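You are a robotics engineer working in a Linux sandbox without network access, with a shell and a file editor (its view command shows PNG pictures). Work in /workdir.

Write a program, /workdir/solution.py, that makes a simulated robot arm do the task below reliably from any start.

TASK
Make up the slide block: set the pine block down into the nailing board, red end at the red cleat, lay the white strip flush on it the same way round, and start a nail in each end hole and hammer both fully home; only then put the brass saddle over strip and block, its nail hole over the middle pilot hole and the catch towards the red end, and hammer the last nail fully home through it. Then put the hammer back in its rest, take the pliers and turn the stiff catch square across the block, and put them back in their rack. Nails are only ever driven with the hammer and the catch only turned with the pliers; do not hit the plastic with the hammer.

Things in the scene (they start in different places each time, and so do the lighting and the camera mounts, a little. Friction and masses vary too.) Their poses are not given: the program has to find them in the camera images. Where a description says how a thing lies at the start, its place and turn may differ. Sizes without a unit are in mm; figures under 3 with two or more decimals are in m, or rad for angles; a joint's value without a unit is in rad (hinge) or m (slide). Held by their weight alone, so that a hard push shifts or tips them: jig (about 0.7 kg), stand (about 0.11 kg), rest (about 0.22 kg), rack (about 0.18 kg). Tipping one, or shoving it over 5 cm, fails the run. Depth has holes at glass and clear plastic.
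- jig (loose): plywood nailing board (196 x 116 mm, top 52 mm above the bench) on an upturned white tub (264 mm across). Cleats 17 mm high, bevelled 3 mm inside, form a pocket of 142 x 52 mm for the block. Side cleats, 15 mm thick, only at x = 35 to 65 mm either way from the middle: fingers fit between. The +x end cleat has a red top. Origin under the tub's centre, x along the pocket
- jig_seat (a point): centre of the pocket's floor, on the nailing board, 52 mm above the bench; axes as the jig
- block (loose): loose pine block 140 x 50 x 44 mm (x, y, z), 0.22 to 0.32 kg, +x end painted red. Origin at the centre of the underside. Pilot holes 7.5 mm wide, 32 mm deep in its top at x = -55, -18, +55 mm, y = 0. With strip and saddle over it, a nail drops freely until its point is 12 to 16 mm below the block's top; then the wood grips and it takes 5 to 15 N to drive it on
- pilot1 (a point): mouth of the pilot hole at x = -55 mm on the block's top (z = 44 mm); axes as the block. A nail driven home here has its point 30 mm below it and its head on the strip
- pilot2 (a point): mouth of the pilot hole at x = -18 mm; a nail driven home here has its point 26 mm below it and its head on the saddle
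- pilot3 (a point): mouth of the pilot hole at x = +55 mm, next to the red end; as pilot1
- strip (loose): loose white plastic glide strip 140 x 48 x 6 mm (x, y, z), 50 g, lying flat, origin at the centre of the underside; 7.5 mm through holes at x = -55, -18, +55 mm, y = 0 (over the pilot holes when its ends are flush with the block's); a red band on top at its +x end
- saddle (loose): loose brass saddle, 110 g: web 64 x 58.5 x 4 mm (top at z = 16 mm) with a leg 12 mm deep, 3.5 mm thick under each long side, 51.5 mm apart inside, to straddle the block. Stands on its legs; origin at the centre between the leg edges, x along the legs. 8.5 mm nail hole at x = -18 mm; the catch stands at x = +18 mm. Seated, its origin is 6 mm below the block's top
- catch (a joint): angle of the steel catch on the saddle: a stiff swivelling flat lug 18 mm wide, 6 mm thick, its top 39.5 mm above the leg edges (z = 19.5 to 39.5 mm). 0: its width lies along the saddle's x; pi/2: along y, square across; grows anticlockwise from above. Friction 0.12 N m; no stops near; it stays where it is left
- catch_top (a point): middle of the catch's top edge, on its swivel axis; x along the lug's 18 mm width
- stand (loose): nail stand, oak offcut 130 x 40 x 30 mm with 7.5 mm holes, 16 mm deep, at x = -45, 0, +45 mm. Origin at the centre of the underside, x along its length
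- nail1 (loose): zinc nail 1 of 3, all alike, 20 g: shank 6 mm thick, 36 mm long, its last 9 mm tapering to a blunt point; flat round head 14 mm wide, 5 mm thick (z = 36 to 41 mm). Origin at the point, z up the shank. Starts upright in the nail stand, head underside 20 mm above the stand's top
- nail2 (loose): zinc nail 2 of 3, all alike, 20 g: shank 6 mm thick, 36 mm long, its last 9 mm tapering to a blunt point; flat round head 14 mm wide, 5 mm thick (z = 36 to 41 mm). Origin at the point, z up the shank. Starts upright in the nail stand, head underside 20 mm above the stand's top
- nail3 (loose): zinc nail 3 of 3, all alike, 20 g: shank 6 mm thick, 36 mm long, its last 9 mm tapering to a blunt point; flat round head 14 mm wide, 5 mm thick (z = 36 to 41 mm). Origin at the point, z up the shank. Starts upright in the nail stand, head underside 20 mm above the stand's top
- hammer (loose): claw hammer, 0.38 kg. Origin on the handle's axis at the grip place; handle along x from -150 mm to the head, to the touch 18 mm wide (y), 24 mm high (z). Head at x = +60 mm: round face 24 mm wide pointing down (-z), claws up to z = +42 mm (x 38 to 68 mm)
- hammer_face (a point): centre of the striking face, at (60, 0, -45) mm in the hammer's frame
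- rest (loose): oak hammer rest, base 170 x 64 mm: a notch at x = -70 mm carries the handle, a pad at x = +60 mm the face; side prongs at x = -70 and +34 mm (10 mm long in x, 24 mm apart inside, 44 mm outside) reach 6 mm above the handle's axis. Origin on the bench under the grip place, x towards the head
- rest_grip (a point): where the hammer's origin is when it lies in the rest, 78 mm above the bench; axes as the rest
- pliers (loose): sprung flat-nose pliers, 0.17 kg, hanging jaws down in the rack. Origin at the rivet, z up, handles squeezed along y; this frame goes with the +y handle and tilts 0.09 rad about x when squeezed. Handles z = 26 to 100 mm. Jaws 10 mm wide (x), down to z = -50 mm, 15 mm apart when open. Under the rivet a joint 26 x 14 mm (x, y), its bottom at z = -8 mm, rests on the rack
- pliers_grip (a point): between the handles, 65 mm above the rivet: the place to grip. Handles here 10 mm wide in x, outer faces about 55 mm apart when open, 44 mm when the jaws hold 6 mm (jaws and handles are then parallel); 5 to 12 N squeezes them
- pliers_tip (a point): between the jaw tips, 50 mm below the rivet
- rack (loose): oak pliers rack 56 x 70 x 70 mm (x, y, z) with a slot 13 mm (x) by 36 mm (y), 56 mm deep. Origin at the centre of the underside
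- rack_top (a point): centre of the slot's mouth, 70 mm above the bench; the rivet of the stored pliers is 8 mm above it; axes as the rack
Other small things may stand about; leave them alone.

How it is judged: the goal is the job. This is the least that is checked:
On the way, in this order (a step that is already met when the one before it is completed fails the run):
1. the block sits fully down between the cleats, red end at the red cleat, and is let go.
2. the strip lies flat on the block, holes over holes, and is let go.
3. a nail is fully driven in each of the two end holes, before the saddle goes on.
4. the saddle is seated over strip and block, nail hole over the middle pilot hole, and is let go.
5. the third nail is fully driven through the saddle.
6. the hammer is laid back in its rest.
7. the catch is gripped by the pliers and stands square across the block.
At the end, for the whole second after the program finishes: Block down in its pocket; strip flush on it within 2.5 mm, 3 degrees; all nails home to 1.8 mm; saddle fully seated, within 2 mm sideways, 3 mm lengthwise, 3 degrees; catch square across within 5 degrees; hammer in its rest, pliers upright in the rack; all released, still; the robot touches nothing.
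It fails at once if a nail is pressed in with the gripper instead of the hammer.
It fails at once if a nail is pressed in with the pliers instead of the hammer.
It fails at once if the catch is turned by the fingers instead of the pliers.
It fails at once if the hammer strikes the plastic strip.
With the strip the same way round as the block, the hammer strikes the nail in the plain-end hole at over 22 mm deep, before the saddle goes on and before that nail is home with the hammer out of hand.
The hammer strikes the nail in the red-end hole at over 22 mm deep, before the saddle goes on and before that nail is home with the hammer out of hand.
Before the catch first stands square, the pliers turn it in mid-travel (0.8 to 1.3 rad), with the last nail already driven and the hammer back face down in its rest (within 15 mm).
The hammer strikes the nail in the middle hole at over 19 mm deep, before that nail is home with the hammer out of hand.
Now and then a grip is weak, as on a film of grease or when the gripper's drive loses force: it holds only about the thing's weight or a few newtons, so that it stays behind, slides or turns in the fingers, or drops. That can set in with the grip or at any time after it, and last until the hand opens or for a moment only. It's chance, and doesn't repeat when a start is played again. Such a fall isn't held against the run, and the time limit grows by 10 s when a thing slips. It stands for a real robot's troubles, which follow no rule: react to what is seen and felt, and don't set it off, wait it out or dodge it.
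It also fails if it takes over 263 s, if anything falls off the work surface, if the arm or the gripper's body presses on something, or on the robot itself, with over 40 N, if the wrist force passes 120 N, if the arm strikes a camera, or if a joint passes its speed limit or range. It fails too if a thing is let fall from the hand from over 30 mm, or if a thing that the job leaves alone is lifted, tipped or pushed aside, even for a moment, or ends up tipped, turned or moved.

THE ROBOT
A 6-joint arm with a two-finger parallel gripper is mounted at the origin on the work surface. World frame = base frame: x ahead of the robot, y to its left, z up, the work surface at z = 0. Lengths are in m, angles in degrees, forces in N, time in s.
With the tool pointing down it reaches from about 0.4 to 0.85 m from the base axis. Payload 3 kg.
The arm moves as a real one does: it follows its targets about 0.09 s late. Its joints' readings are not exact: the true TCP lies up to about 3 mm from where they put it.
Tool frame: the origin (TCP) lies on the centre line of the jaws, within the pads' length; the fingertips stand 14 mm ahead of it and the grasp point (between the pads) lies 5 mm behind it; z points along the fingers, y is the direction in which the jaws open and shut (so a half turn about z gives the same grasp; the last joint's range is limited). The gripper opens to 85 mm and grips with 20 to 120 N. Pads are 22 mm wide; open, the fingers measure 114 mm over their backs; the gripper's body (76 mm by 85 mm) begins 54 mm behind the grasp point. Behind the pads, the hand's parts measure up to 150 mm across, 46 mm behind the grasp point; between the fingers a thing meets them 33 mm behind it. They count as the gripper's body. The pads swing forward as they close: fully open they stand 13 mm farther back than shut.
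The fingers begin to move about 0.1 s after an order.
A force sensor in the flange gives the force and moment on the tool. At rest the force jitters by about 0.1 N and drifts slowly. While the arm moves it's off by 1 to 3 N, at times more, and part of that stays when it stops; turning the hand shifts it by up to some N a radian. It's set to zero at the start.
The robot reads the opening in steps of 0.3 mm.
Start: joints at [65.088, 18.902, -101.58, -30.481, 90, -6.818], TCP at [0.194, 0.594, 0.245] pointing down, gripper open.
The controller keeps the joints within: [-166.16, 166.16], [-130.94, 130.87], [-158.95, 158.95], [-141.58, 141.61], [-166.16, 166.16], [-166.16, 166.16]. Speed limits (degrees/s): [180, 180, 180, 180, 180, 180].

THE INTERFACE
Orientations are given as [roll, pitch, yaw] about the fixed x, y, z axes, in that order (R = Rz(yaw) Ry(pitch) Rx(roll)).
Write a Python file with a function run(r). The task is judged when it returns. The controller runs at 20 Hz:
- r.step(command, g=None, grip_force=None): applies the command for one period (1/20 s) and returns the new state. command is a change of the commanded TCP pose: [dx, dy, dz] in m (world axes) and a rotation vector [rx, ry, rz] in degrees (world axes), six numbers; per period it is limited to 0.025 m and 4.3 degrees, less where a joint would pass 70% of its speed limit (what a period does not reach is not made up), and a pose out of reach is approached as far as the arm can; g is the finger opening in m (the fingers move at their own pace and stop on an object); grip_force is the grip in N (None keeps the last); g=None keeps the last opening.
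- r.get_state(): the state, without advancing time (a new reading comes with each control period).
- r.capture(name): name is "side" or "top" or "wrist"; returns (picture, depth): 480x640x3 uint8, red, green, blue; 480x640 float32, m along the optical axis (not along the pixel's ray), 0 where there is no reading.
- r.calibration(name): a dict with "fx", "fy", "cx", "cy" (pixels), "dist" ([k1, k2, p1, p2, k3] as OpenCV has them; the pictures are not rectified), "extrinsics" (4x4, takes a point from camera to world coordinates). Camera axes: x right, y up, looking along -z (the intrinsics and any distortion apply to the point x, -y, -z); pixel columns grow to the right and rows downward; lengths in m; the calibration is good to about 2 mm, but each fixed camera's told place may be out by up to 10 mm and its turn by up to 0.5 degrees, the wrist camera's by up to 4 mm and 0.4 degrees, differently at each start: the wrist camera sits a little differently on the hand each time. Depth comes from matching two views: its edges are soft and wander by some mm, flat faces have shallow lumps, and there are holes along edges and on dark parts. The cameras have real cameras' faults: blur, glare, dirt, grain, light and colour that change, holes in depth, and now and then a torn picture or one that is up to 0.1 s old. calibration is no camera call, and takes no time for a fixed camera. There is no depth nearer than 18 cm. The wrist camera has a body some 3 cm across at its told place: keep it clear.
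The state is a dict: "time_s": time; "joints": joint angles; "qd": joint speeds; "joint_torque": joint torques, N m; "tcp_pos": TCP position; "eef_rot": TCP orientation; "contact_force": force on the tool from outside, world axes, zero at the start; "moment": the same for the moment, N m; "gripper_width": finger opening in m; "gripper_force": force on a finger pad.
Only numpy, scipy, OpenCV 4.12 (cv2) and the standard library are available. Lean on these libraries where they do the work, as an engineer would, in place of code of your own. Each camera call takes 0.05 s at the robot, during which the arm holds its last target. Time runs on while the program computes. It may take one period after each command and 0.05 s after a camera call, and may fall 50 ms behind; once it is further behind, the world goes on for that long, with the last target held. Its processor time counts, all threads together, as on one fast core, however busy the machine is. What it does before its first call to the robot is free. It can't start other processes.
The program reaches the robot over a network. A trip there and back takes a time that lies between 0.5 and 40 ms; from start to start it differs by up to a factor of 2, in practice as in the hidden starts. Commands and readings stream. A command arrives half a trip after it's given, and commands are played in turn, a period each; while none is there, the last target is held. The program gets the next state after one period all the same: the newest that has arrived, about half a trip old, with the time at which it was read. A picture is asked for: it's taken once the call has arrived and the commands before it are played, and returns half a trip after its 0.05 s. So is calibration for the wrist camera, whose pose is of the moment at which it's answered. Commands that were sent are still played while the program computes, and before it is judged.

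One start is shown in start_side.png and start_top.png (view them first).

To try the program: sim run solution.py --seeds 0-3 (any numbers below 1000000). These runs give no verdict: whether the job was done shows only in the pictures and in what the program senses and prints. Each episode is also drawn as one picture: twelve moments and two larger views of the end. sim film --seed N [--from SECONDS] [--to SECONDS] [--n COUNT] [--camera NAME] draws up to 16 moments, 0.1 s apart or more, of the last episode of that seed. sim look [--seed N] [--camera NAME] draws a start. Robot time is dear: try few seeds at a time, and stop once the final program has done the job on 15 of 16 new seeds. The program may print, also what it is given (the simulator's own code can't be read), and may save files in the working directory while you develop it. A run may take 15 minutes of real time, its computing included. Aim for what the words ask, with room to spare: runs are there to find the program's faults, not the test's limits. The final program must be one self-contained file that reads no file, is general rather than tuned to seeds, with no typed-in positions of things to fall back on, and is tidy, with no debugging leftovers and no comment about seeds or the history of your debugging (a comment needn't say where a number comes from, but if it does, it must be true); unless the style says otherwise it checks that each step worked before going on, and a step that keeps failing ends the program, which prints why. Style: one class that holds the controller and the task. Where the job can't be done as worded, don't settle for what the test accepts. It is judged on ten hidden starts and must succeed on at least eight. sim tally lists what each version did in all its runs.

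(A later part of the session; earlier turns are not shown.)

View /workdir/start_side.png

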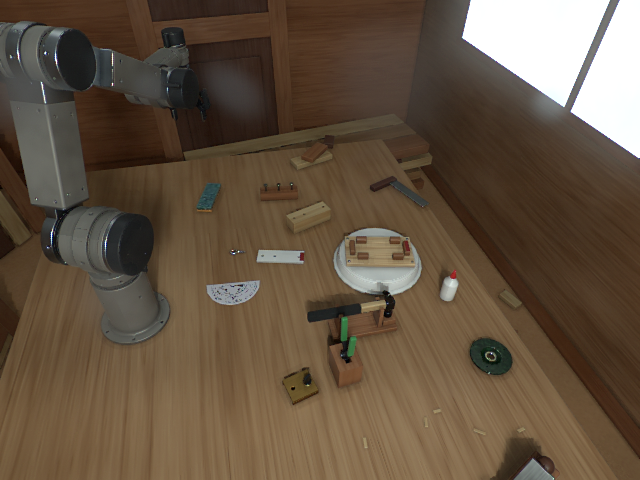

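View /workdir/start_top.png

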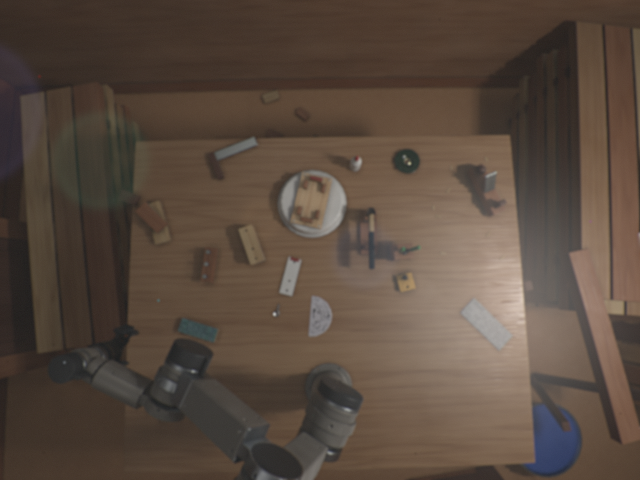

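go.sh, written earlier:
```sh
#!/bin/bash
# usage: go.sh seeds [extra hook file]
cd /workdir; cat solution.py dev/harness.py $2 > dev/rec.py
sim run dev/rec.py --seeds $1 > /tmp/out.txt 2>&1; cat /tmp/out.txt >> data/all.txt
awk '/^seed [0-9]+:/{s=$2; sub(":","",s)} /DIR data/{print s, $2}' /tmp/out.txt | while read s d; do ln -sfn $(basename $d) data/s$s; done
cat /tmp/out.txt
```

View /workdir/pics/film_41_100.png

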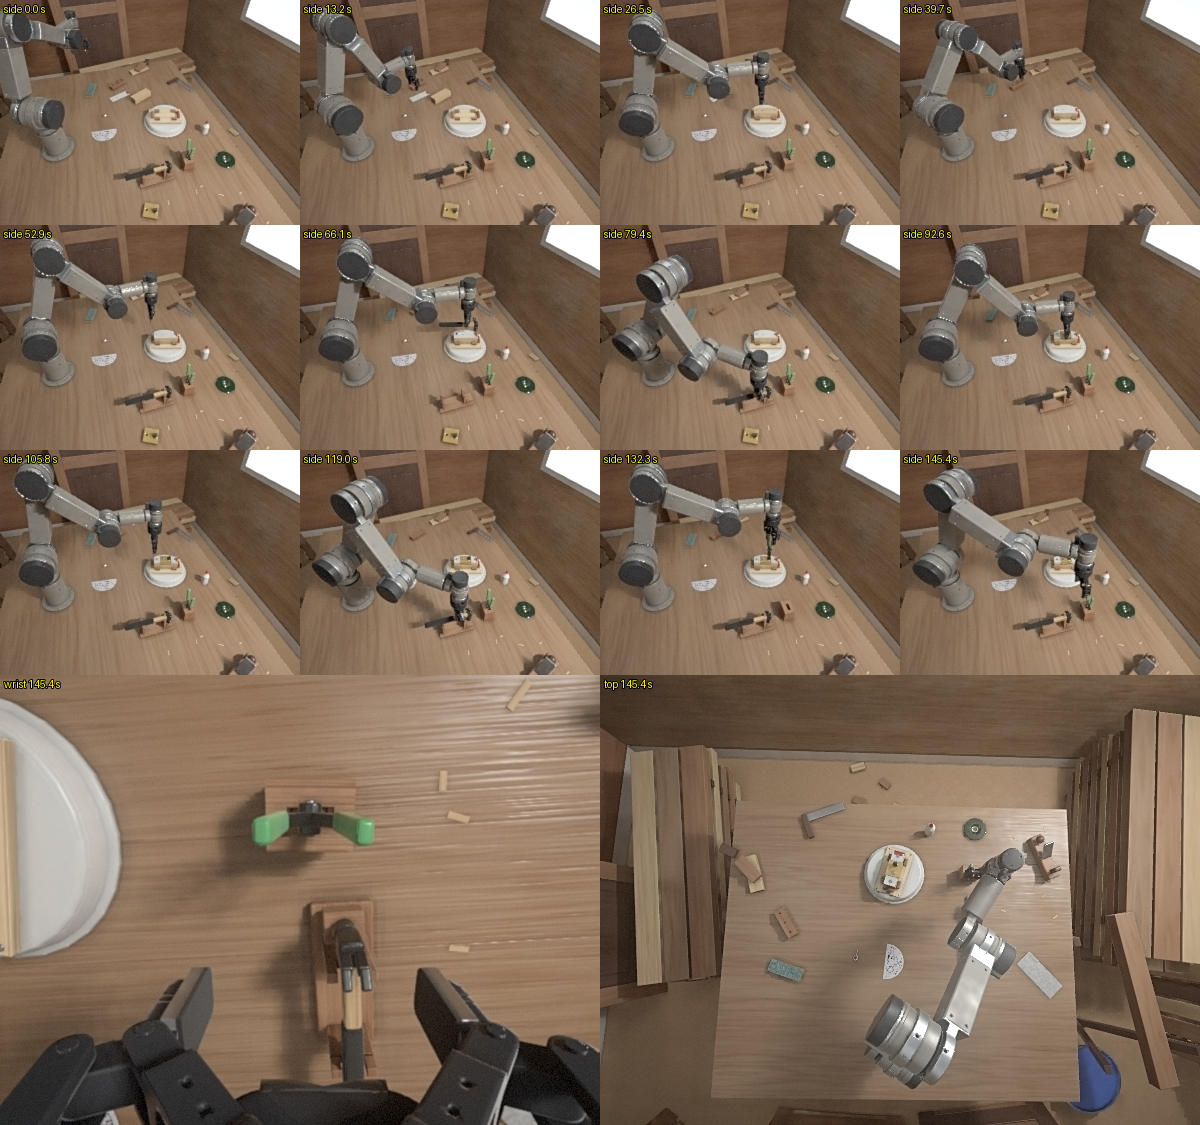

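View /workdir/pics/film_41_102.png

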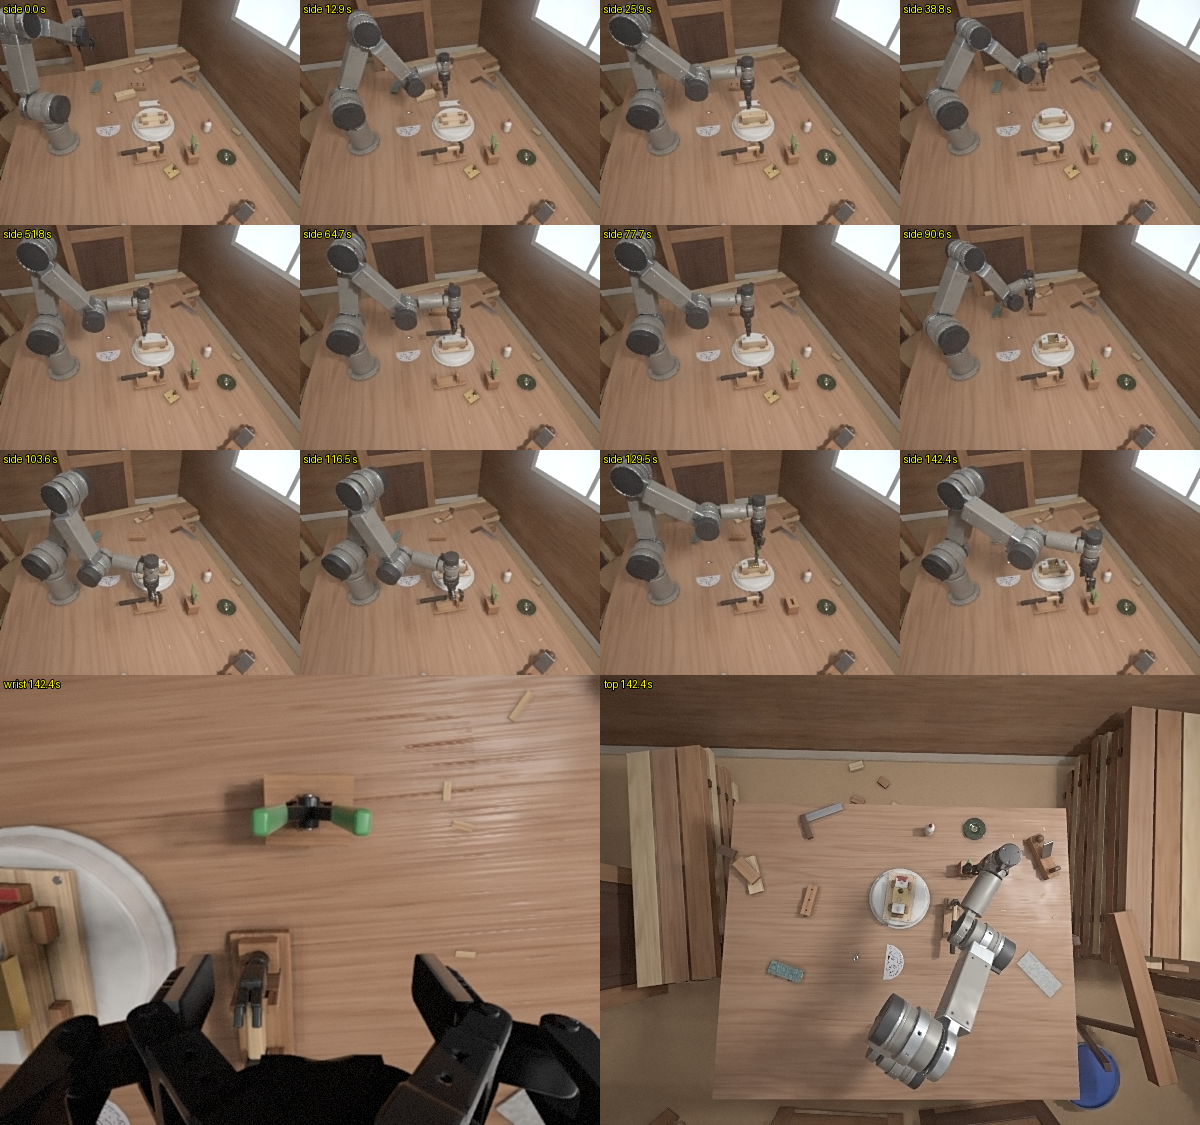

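```bash
cd /workdir && sim film --seed 100 --from 43.0 --to 46.0 --n 16 --camera wrist; sim run solution.py --seeds 104-107
```

```text
picture: /workdir/pics/part_5_100.png
seed 104: ran (143.96 s, 0.17 s of it while the program computed)
  peaks (forces smoothed over 0.04 s; joint_speed as a share of its limit): {'wrist_N': 34.16, 'joint_speed': 0.46}
  printed:
      4.9 s: finding the things: done
     15.2 s: calibrating: done
     28.0 s: the block lies flat, 0.7 mm from its place
     28.0 s: setting the block: done
     37.3 s: the strip lies flat, 0.7 mm from its place
     37.3 s: laying the strip: done
     48.5 s: nail 1 stands 9.6 mm proud
     48.5 s: starting the red end nail: done
     60.1 s: nail 2 stands 8.1 mm proud
     60.1 s: starting the plain end nail: done
     70.6 s: nail 1 stands 0.3 mm proud
     75.8 s: nail 2 stands 0.1 mm proud
     80.9 s: hammering the end nails: done
     94.5 s: the saddle lies flat, 0.5 mm from its place
     94.5 s: seating the saddle: done
    106.2 s: nail 3 stands 4.3 mm proud
    106.2 s: starting the middle nail: done
    115.8 s: nail 3 stands 0.3 mm proud
    121.1 s: hammering the middle nail: done
    123.0 s: the catch stands at 18.7 degrees
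    135.8 s: the catch stands at 90.4 degrees
    142.6 s: turning the catch: done
    142.6 s: the slide block is made up
seed 105: ran (136.14 s, 0.46 s of it while the program computed)
  peaks (forces smoothed over 0.04 s; joint_speed as a share of its limit): {'wrist_N': 34.93, 'joint_speed': 0.44}
  printed:
      5.0 s: finding the things: done
     15.2 s: calibrating: done
     26.6 s: the block lies flat, 0.2 mm from its place
     26.6 s: setting the block: done
     35.0 s: the strip lies flat, 0.4 mm from its place
     35.0 s: laying the strip: done
     45.2 s: nail 1 stands 9.0 mm proud
     45.2 s: starting the red end nail: done
     55.1 s: nail 2 stands 8.9 mm proud
     55.1 s: starting the plain end nail: done
     65.2 s: nail 1 stands 0.0 mm proud
     70.1 s: nail 2 stands 0.0 mm proud
     75.6 s: hammering the end nails: done
     88.7 s: the saddle lies flat, 0.7 mm from its place
     88.7 s: seating the saddle: done
     99.6 s: nail 3 stands 3.8 mm proud
     99.6 s: starting the middle nail: done
    108.1 s: nail 3 stands 0.2 mm proud
    113.9 s: hammering the middle nail: done
    115.7 s: the catch stands at 26.0 degrees
    127.3 s: the catch stands at 89.6 degrees
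    134.8 s: turning the catch: done
    134.8 s: the slide block is made up
seed 106: ran (81.48 s, 0.77 s of it while the program computed)
  peaks (forces smoothed over 0.04 s; joint_speed as a share of its limit): {'wrist_N': 20.52, 'joint_speed': 0.46}
  printed:
      4.8 s: finding the things: done
     14.6 s: calibrating: done
     26.8 s: the block lies flat, 0.4 mm from its place
     26.8 s: setting the block: done
     35.2 s: the strip lies flat, 0.3 mm from its place
     35.2 s: laying the strip: done
     46.2 s: nail 1 stands 8.9 mm proud
     46.2 s: starting the red end nail: done
     56.7 s: nail 2 stands 8.7 mm proud
     56.7 s: starting the plain end nail: done
     66.3 s: nail 1 stands 0.0 mm proud
     71.2 s: nail 2 stands 0.0 mm proud
     76.8 s: hammering the end nails: done
     78.3 s: seating the saddle: cannot get a hold on the saddle as it lies
     78.8 s: seating the saddle: cannot get a hold on the saddle as it lies
     79.2 s: seating the saddle: cannot get a hold on the saddle as it lies
     79.6 s: seating the saddle: cannot get a hold on the saddle as it lies
     80.0 s: seating the saddle: cannot get a hold on the saddle as it lies
     80.0 s: giving up: seating the saddle has failed 5 times
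seed 107: ran (148.66 s, 0.58 s of it while the program computed)
  peaks (forces smoothed over 0.04 s; joint_speed as a share of its limit): {'wrist_N': 29.59, 'joint_speed': 0.52}
  printed:
      5.0 s: finding the things: done
     14.5 s: calibrating: done
     25.7 s: the block lies flat, 0.8 mm from its place
     25.7 s: setting the block: done
     33.7 s: laying the strip: the strip does not sit right
     36.8 s: found the strip, tilted 0 degrees
     44.3 s: the strip lies flat, 0.4 mm from its place
     44.3 s: laying the strip: done
     55.7 s: nail 1 stands 9.5 mm proud
     55.7 s: starting the red end nail: done
     67.7 s: nail 2 stands 9.4 mm proud
     67.7 s: starting the plain end nail: done
     77.6 s: nail 1 stands 0.0 mm proud
     82.7 s: nail 2 stands 0.1 mm proud
     88.1 s: hammering the end nails: done
     99.2 s: the saddle lies flat, 1.5 mm from its place
     99.2 s: seating the saddle: done
    110.8 s: nail 3 stands 4.3 mm proud
    110.8 s: starting the middle nail: done
    119.8 s: nail 3 stands 0.1 mm proud
    125.0 s: hammering the middle nail: done
    126.7 s: the catch stands at 22.4 degrees
    140.2 s: the catch stands at 88.4 degrees
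    147.3 s: turning the catch: done
    147.3 s: the slide block is made up
seed 104 drawn, picture: /workdir/pics/film_45_104.png
seed 105 drawn, picture: /workdir/pics/film_45_105.png
seed 106 drawn, picture: /workdir/pics/film_45_106.png
seed 107 drawn, picture: /workdir/pics/film_45_107.png
4 run
```

View /workdir/pics/part_5_100.png

View /workdir/pics/film_45_106.png

```bash
cd /workdir && cat dev/go.sh dev/hook.py dev/off.py dev/rg.py dev/pl.py; ls dev data
```

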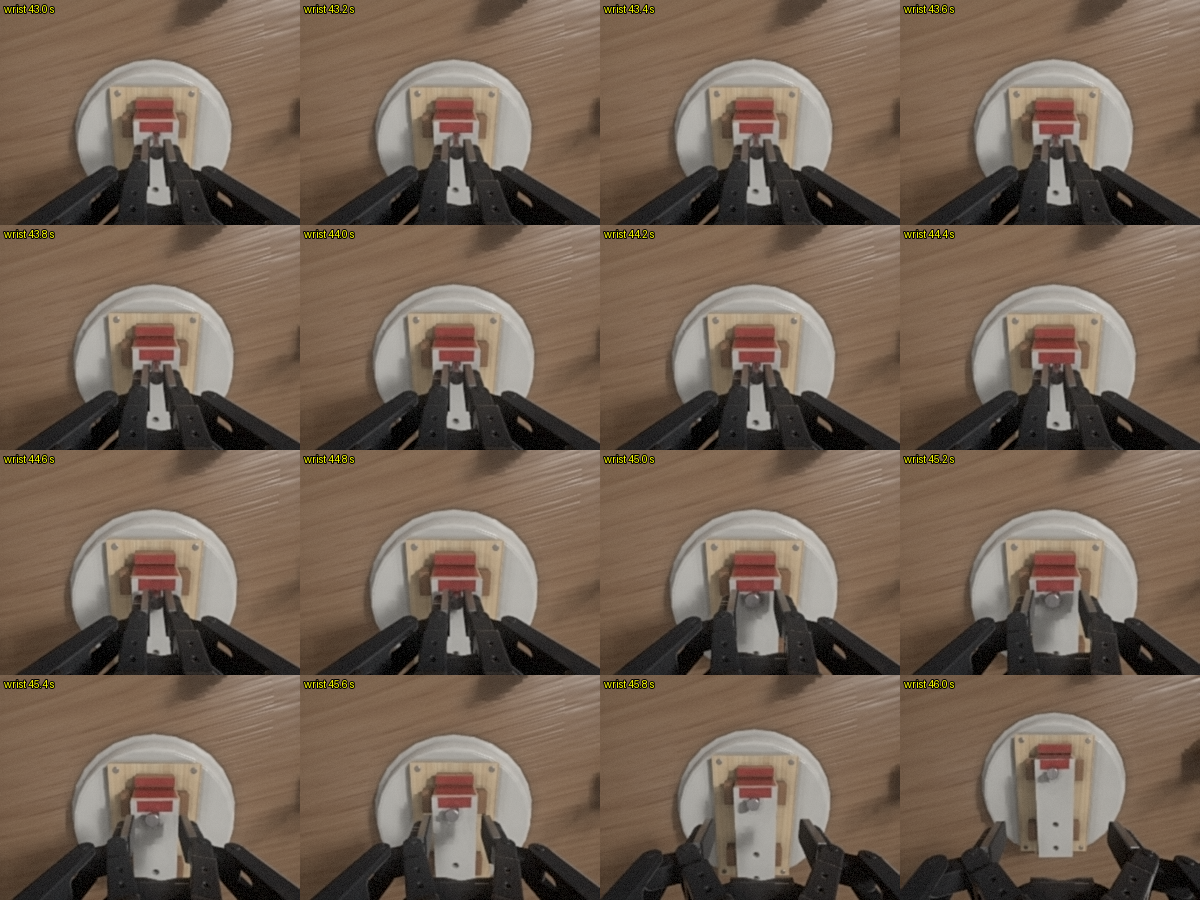

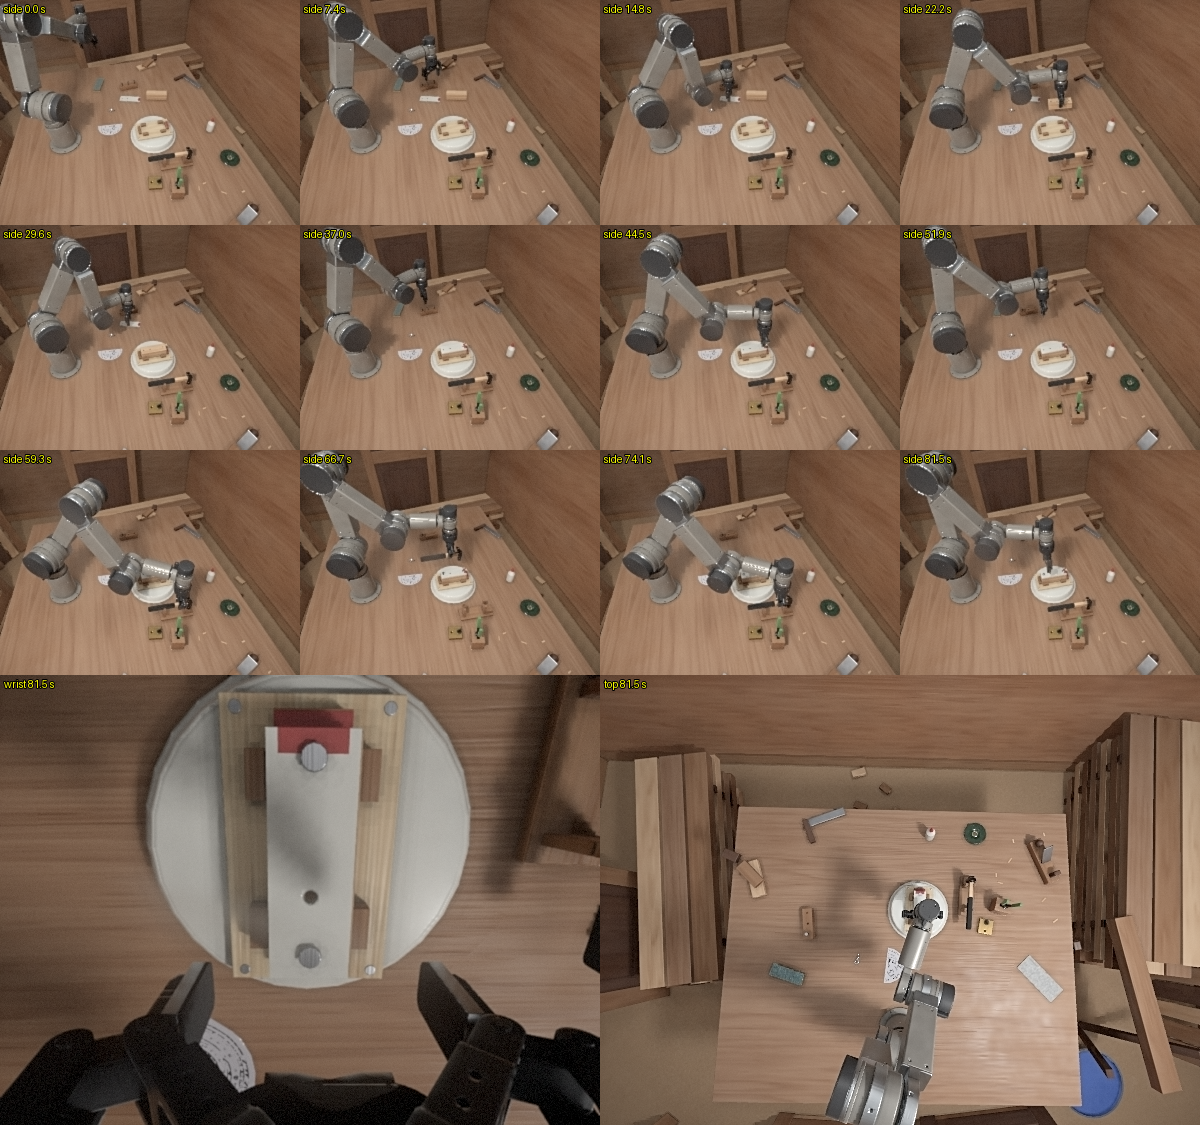

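```text
#!/bin/bash
# usage: go.sh seeds [extra hook file]
cd /workdir; cat solution.py dev/harness.py $2 > dev/rec.py
sim run dev/rec.py --seeds $1 > /tmp/out.txt 2>&1; cat /tmp/out.txt >> data/all.txt
awk '/^seed [0-9]+:/{s=$2; sub(":","",s)} /DIR data/{print s, $2}' /tmp/out.txt | while read s d; do ln -sfn $(basename $d) data/s$s; done
cat /tmp/out.txt

def _hook(m, rec):
    import fcntl
    with open('dev/queue.txt', 'r+') as f:
        fcntl.flock(f, fcntl.LOCK_EX); lines = f.read().splitlines(); f.seek(0); f.truncate(); f.write('\n'.join(lines[1:]))
    # each: name, substring of the tag, ticks after it first shows, extra opening mm, ticks held so
    events = [list(e) for e in eval(lines[0])]; print('INJECT', events)
    step, live = rec.step, []
    def hooked(c, g=None, f=None):
        tag = rec._tag()
        for e in events:
            if m.held and m.held.name == e[0] and e[1] in tag + '|':
                e[2] -= 1
                if e[2] <= 0:
                    print(f'{m.time:5.1f} s: INJECT {e[0]} at', m.hand[:3, 3].round()); live[:] = [(m.width + e[3]) / 1000, e[4]]; events.remove(e)
                break
        if live and g > live[0] + 0.006: live.clear()
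        if live and live[1] > 0: live[1] -= 1; g = max(g, live[0])
        return step(c, g, f)
    rec.step = hooked
import sys,importlib;sys.path.insert(0,'dev');sys.path.insert(0,'.')
from show import *
import solution as S
from solution import *
np.set_printoptions(precision=2,suppress=True,linewidth=200)
class Fake:
    def __init__(s,shot): s.s=shot
    def get_state(s): return s.s['state']
    def calibration(s,n): return s.s['cal'][n]
    def capture(s,n): return s.s['im'],s.s['d']
_m={}
def at(run,i):
    s=load(run,i)
    if run not in _m: _m[run]=SlideBlockMaker(Fake(s))
    m=_m[run];m.robot.s=s;m.mount=s['mount'];m.rise=s['rise'];m.read(s['state']);m.poses=dict(s['poses']);m.ground=s.get('ground',m.ground).astype(np.float32);m.astray=s.get('astray',set());m.homes=[load(run,9)['poses'][n][:2,3] for n in ('block','strip','saddle')] if i!=0 and int(i)>9 else [];m.held=None if s['held'] is None else Record(**s['held'])
    return m,m.look()
def ortho(m,v,pose,z,box=(-80,80,-35,35),sc=8):
    x,y=np.meshgrid(np.arange(box[0],box[1],1/sc),np.arange(box[3],box[2],-1/sc))
    im=m.sample(v,v.colour,apply(pose,np.dstack([x,y,x*0+z])));return np.ascontiguousarray(np.clip(im,0,255).astype(np.uint8)[...,::-1])
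def draw(im,E,box=(-80,80,-35,35),sc=8):
    for p in E: cv2.circle(im,(int(round((p[0]-box[0])*sc)),int(round((box[3]-p[1])*sc))),1,(0,255,0),-1)
    return im
import sys,time;sys.path.insert(0,'dev')
from off import *
ims=[]
for a in sys.argv[1:]:
    r,i,name=a.split(':');name=name.replace('_',' ');m,v=at(r,i);m.ground=load(r,i)['ground'].astype(np.float32)
    t0=time.time();p=m.recognise(v,name);dt=time.time()-t0
    sky=m.skyline(name);new = v.height > m.widened(sky, 3)[m.cells(v.points)] + 2.8
    im=np.clip(v.colour[...,::-1],0,255).astype(np.uint8).copy();im[new]=im[new]//2+np.array([127,0,0],np.uint8);im[v.depth==0]//=3
    if p is not None:
        for q in m.pixels(v,apply(p,THINGS[name].shape.skin[:900])): cv2.circle(im,tuple(np.round(q).astype(int).tolist()),1,(0,255,0),-1)
    print(a,'%.2f s'%dt,None if p is None else (p[:3,3],p[2,:3]))
    cv2.putText(im,a,(5,20),0,.7,(0,255,0),2);ims.append(im)
c=3 if len(ims)>4 else 2
while len(ims)%c: ims.append(ims[0]*0)
cv2.imwrite('/tmp/a.png',np.vstack([np.hstack(ims[i:i+c]) for i in range(0,len(ims),c)]))
import sys,time,glob;sys.path.insert(0,'dev')
from off import *
def goals(m,name):
    if name=='hammer':
        seat=raised(m.poses['rest'],78);return [(seat @ frame(roll=roll), 3 * abs(roll)) for roll in (0, -20, 20, -28, 28, -36, 36, -45, 45)]
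    if name=='pliers': return [(raised(m.poses['rack'],78) @ frame(yaw=t), 0) for t in (0,180)]
    if name in NAILS: return [(m.poses['stand']@frame(NAILS[name][0],0,14+z,yaw=t),3*z) for z in (1,4) for t in range(0,360,30)]
def plan(m,name,pose):
    m.poses[name]=pose;m.grasp=m.lift=lambda *a,**k:None;got=[];m.set_down=got.append;log=[];m.say=log.append
    t0=time.time()
    for k in range(3):
        g=goals(m,name)
        p=g and m.plan_transfer(name,m.poses[name],g,THINGS[name].holds,m.skyline(name))
        if p: m.take(name,*p);return 'OK',log,time.time()-t0
        if g is None and k and tilt_of(m.poses[name])<50: return 'OK',log,time.time()-t0
        try:m.lay_handier(name,g or ())
        except Mishap as e: return 'FAIL',log,time.time()-t0
        m.poses[name]=got[-1]
    return 'LOOP',log,time.time()-t0
if __name__=='__main__':
    for r,i,name in (('s20',61,'pliers'),('s22',27,'hammer'),('s23',11,'block')):
        m,v=at(r,i);m.ground*=0;m.homes=[load(r,8)['poses'][n][:2,3] for n in ('block','strip','saddle')];p=m.recognise(v,name)
        print(r,name,*plan(m,name,p),sep='\n   ')
data:
all.txt
probe1_18192788.pkl
probe2s.pkl
probe3.pkl
run_219149_5360
run_219813_10627
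run_219813_10632
run_219814_10628
run_219814_10630
run_221071_19513
run_221071_19514
run_221071_19516
run_221493_28663
run_221493_28664
run_221493_28665
run_221493_28666
run_221992_13944
run_221992_13947
run_221992_13950
run_221993_13946
run_222781_27429
run_222781_27432
run_222781_27433
run_222782_27428
run_223322_7324
run_223322_7325
run_223322_7326
run_223322_7327
run_223752_29521
run_223752_29522
run_223752_29525
run_223753_29520
run_224195_21533
run_224195_21534
run_224195_21535
run_224404_31068
run_224404_31070
run_224404_31071
s1
s10
s11
s12
s13
s14
s2
s20
s21
s22
s23
s24
s25
s26
s27
s3
s30
s31
s32
s33
s34
s35
s36
s37
s38
s39
s4
s5

dev:
cal.py
cl.py
ed.py
fit1.py
go.sh
harness.py
hook.py
ident.py
kin.py
kin2.py
log.py
multi.py
off.py
ortho.py
padf.py
pb.py
pl.py
probe1.py
probe2.py
probe3.py
queue.txt
rec.py
rg.py
salv.py
show.py
t1.py
tw.py
v1.py
v1_solution.py
v2.py
v2_debug.py
v2_pre_tidy.py
v3.py
v4.py
```

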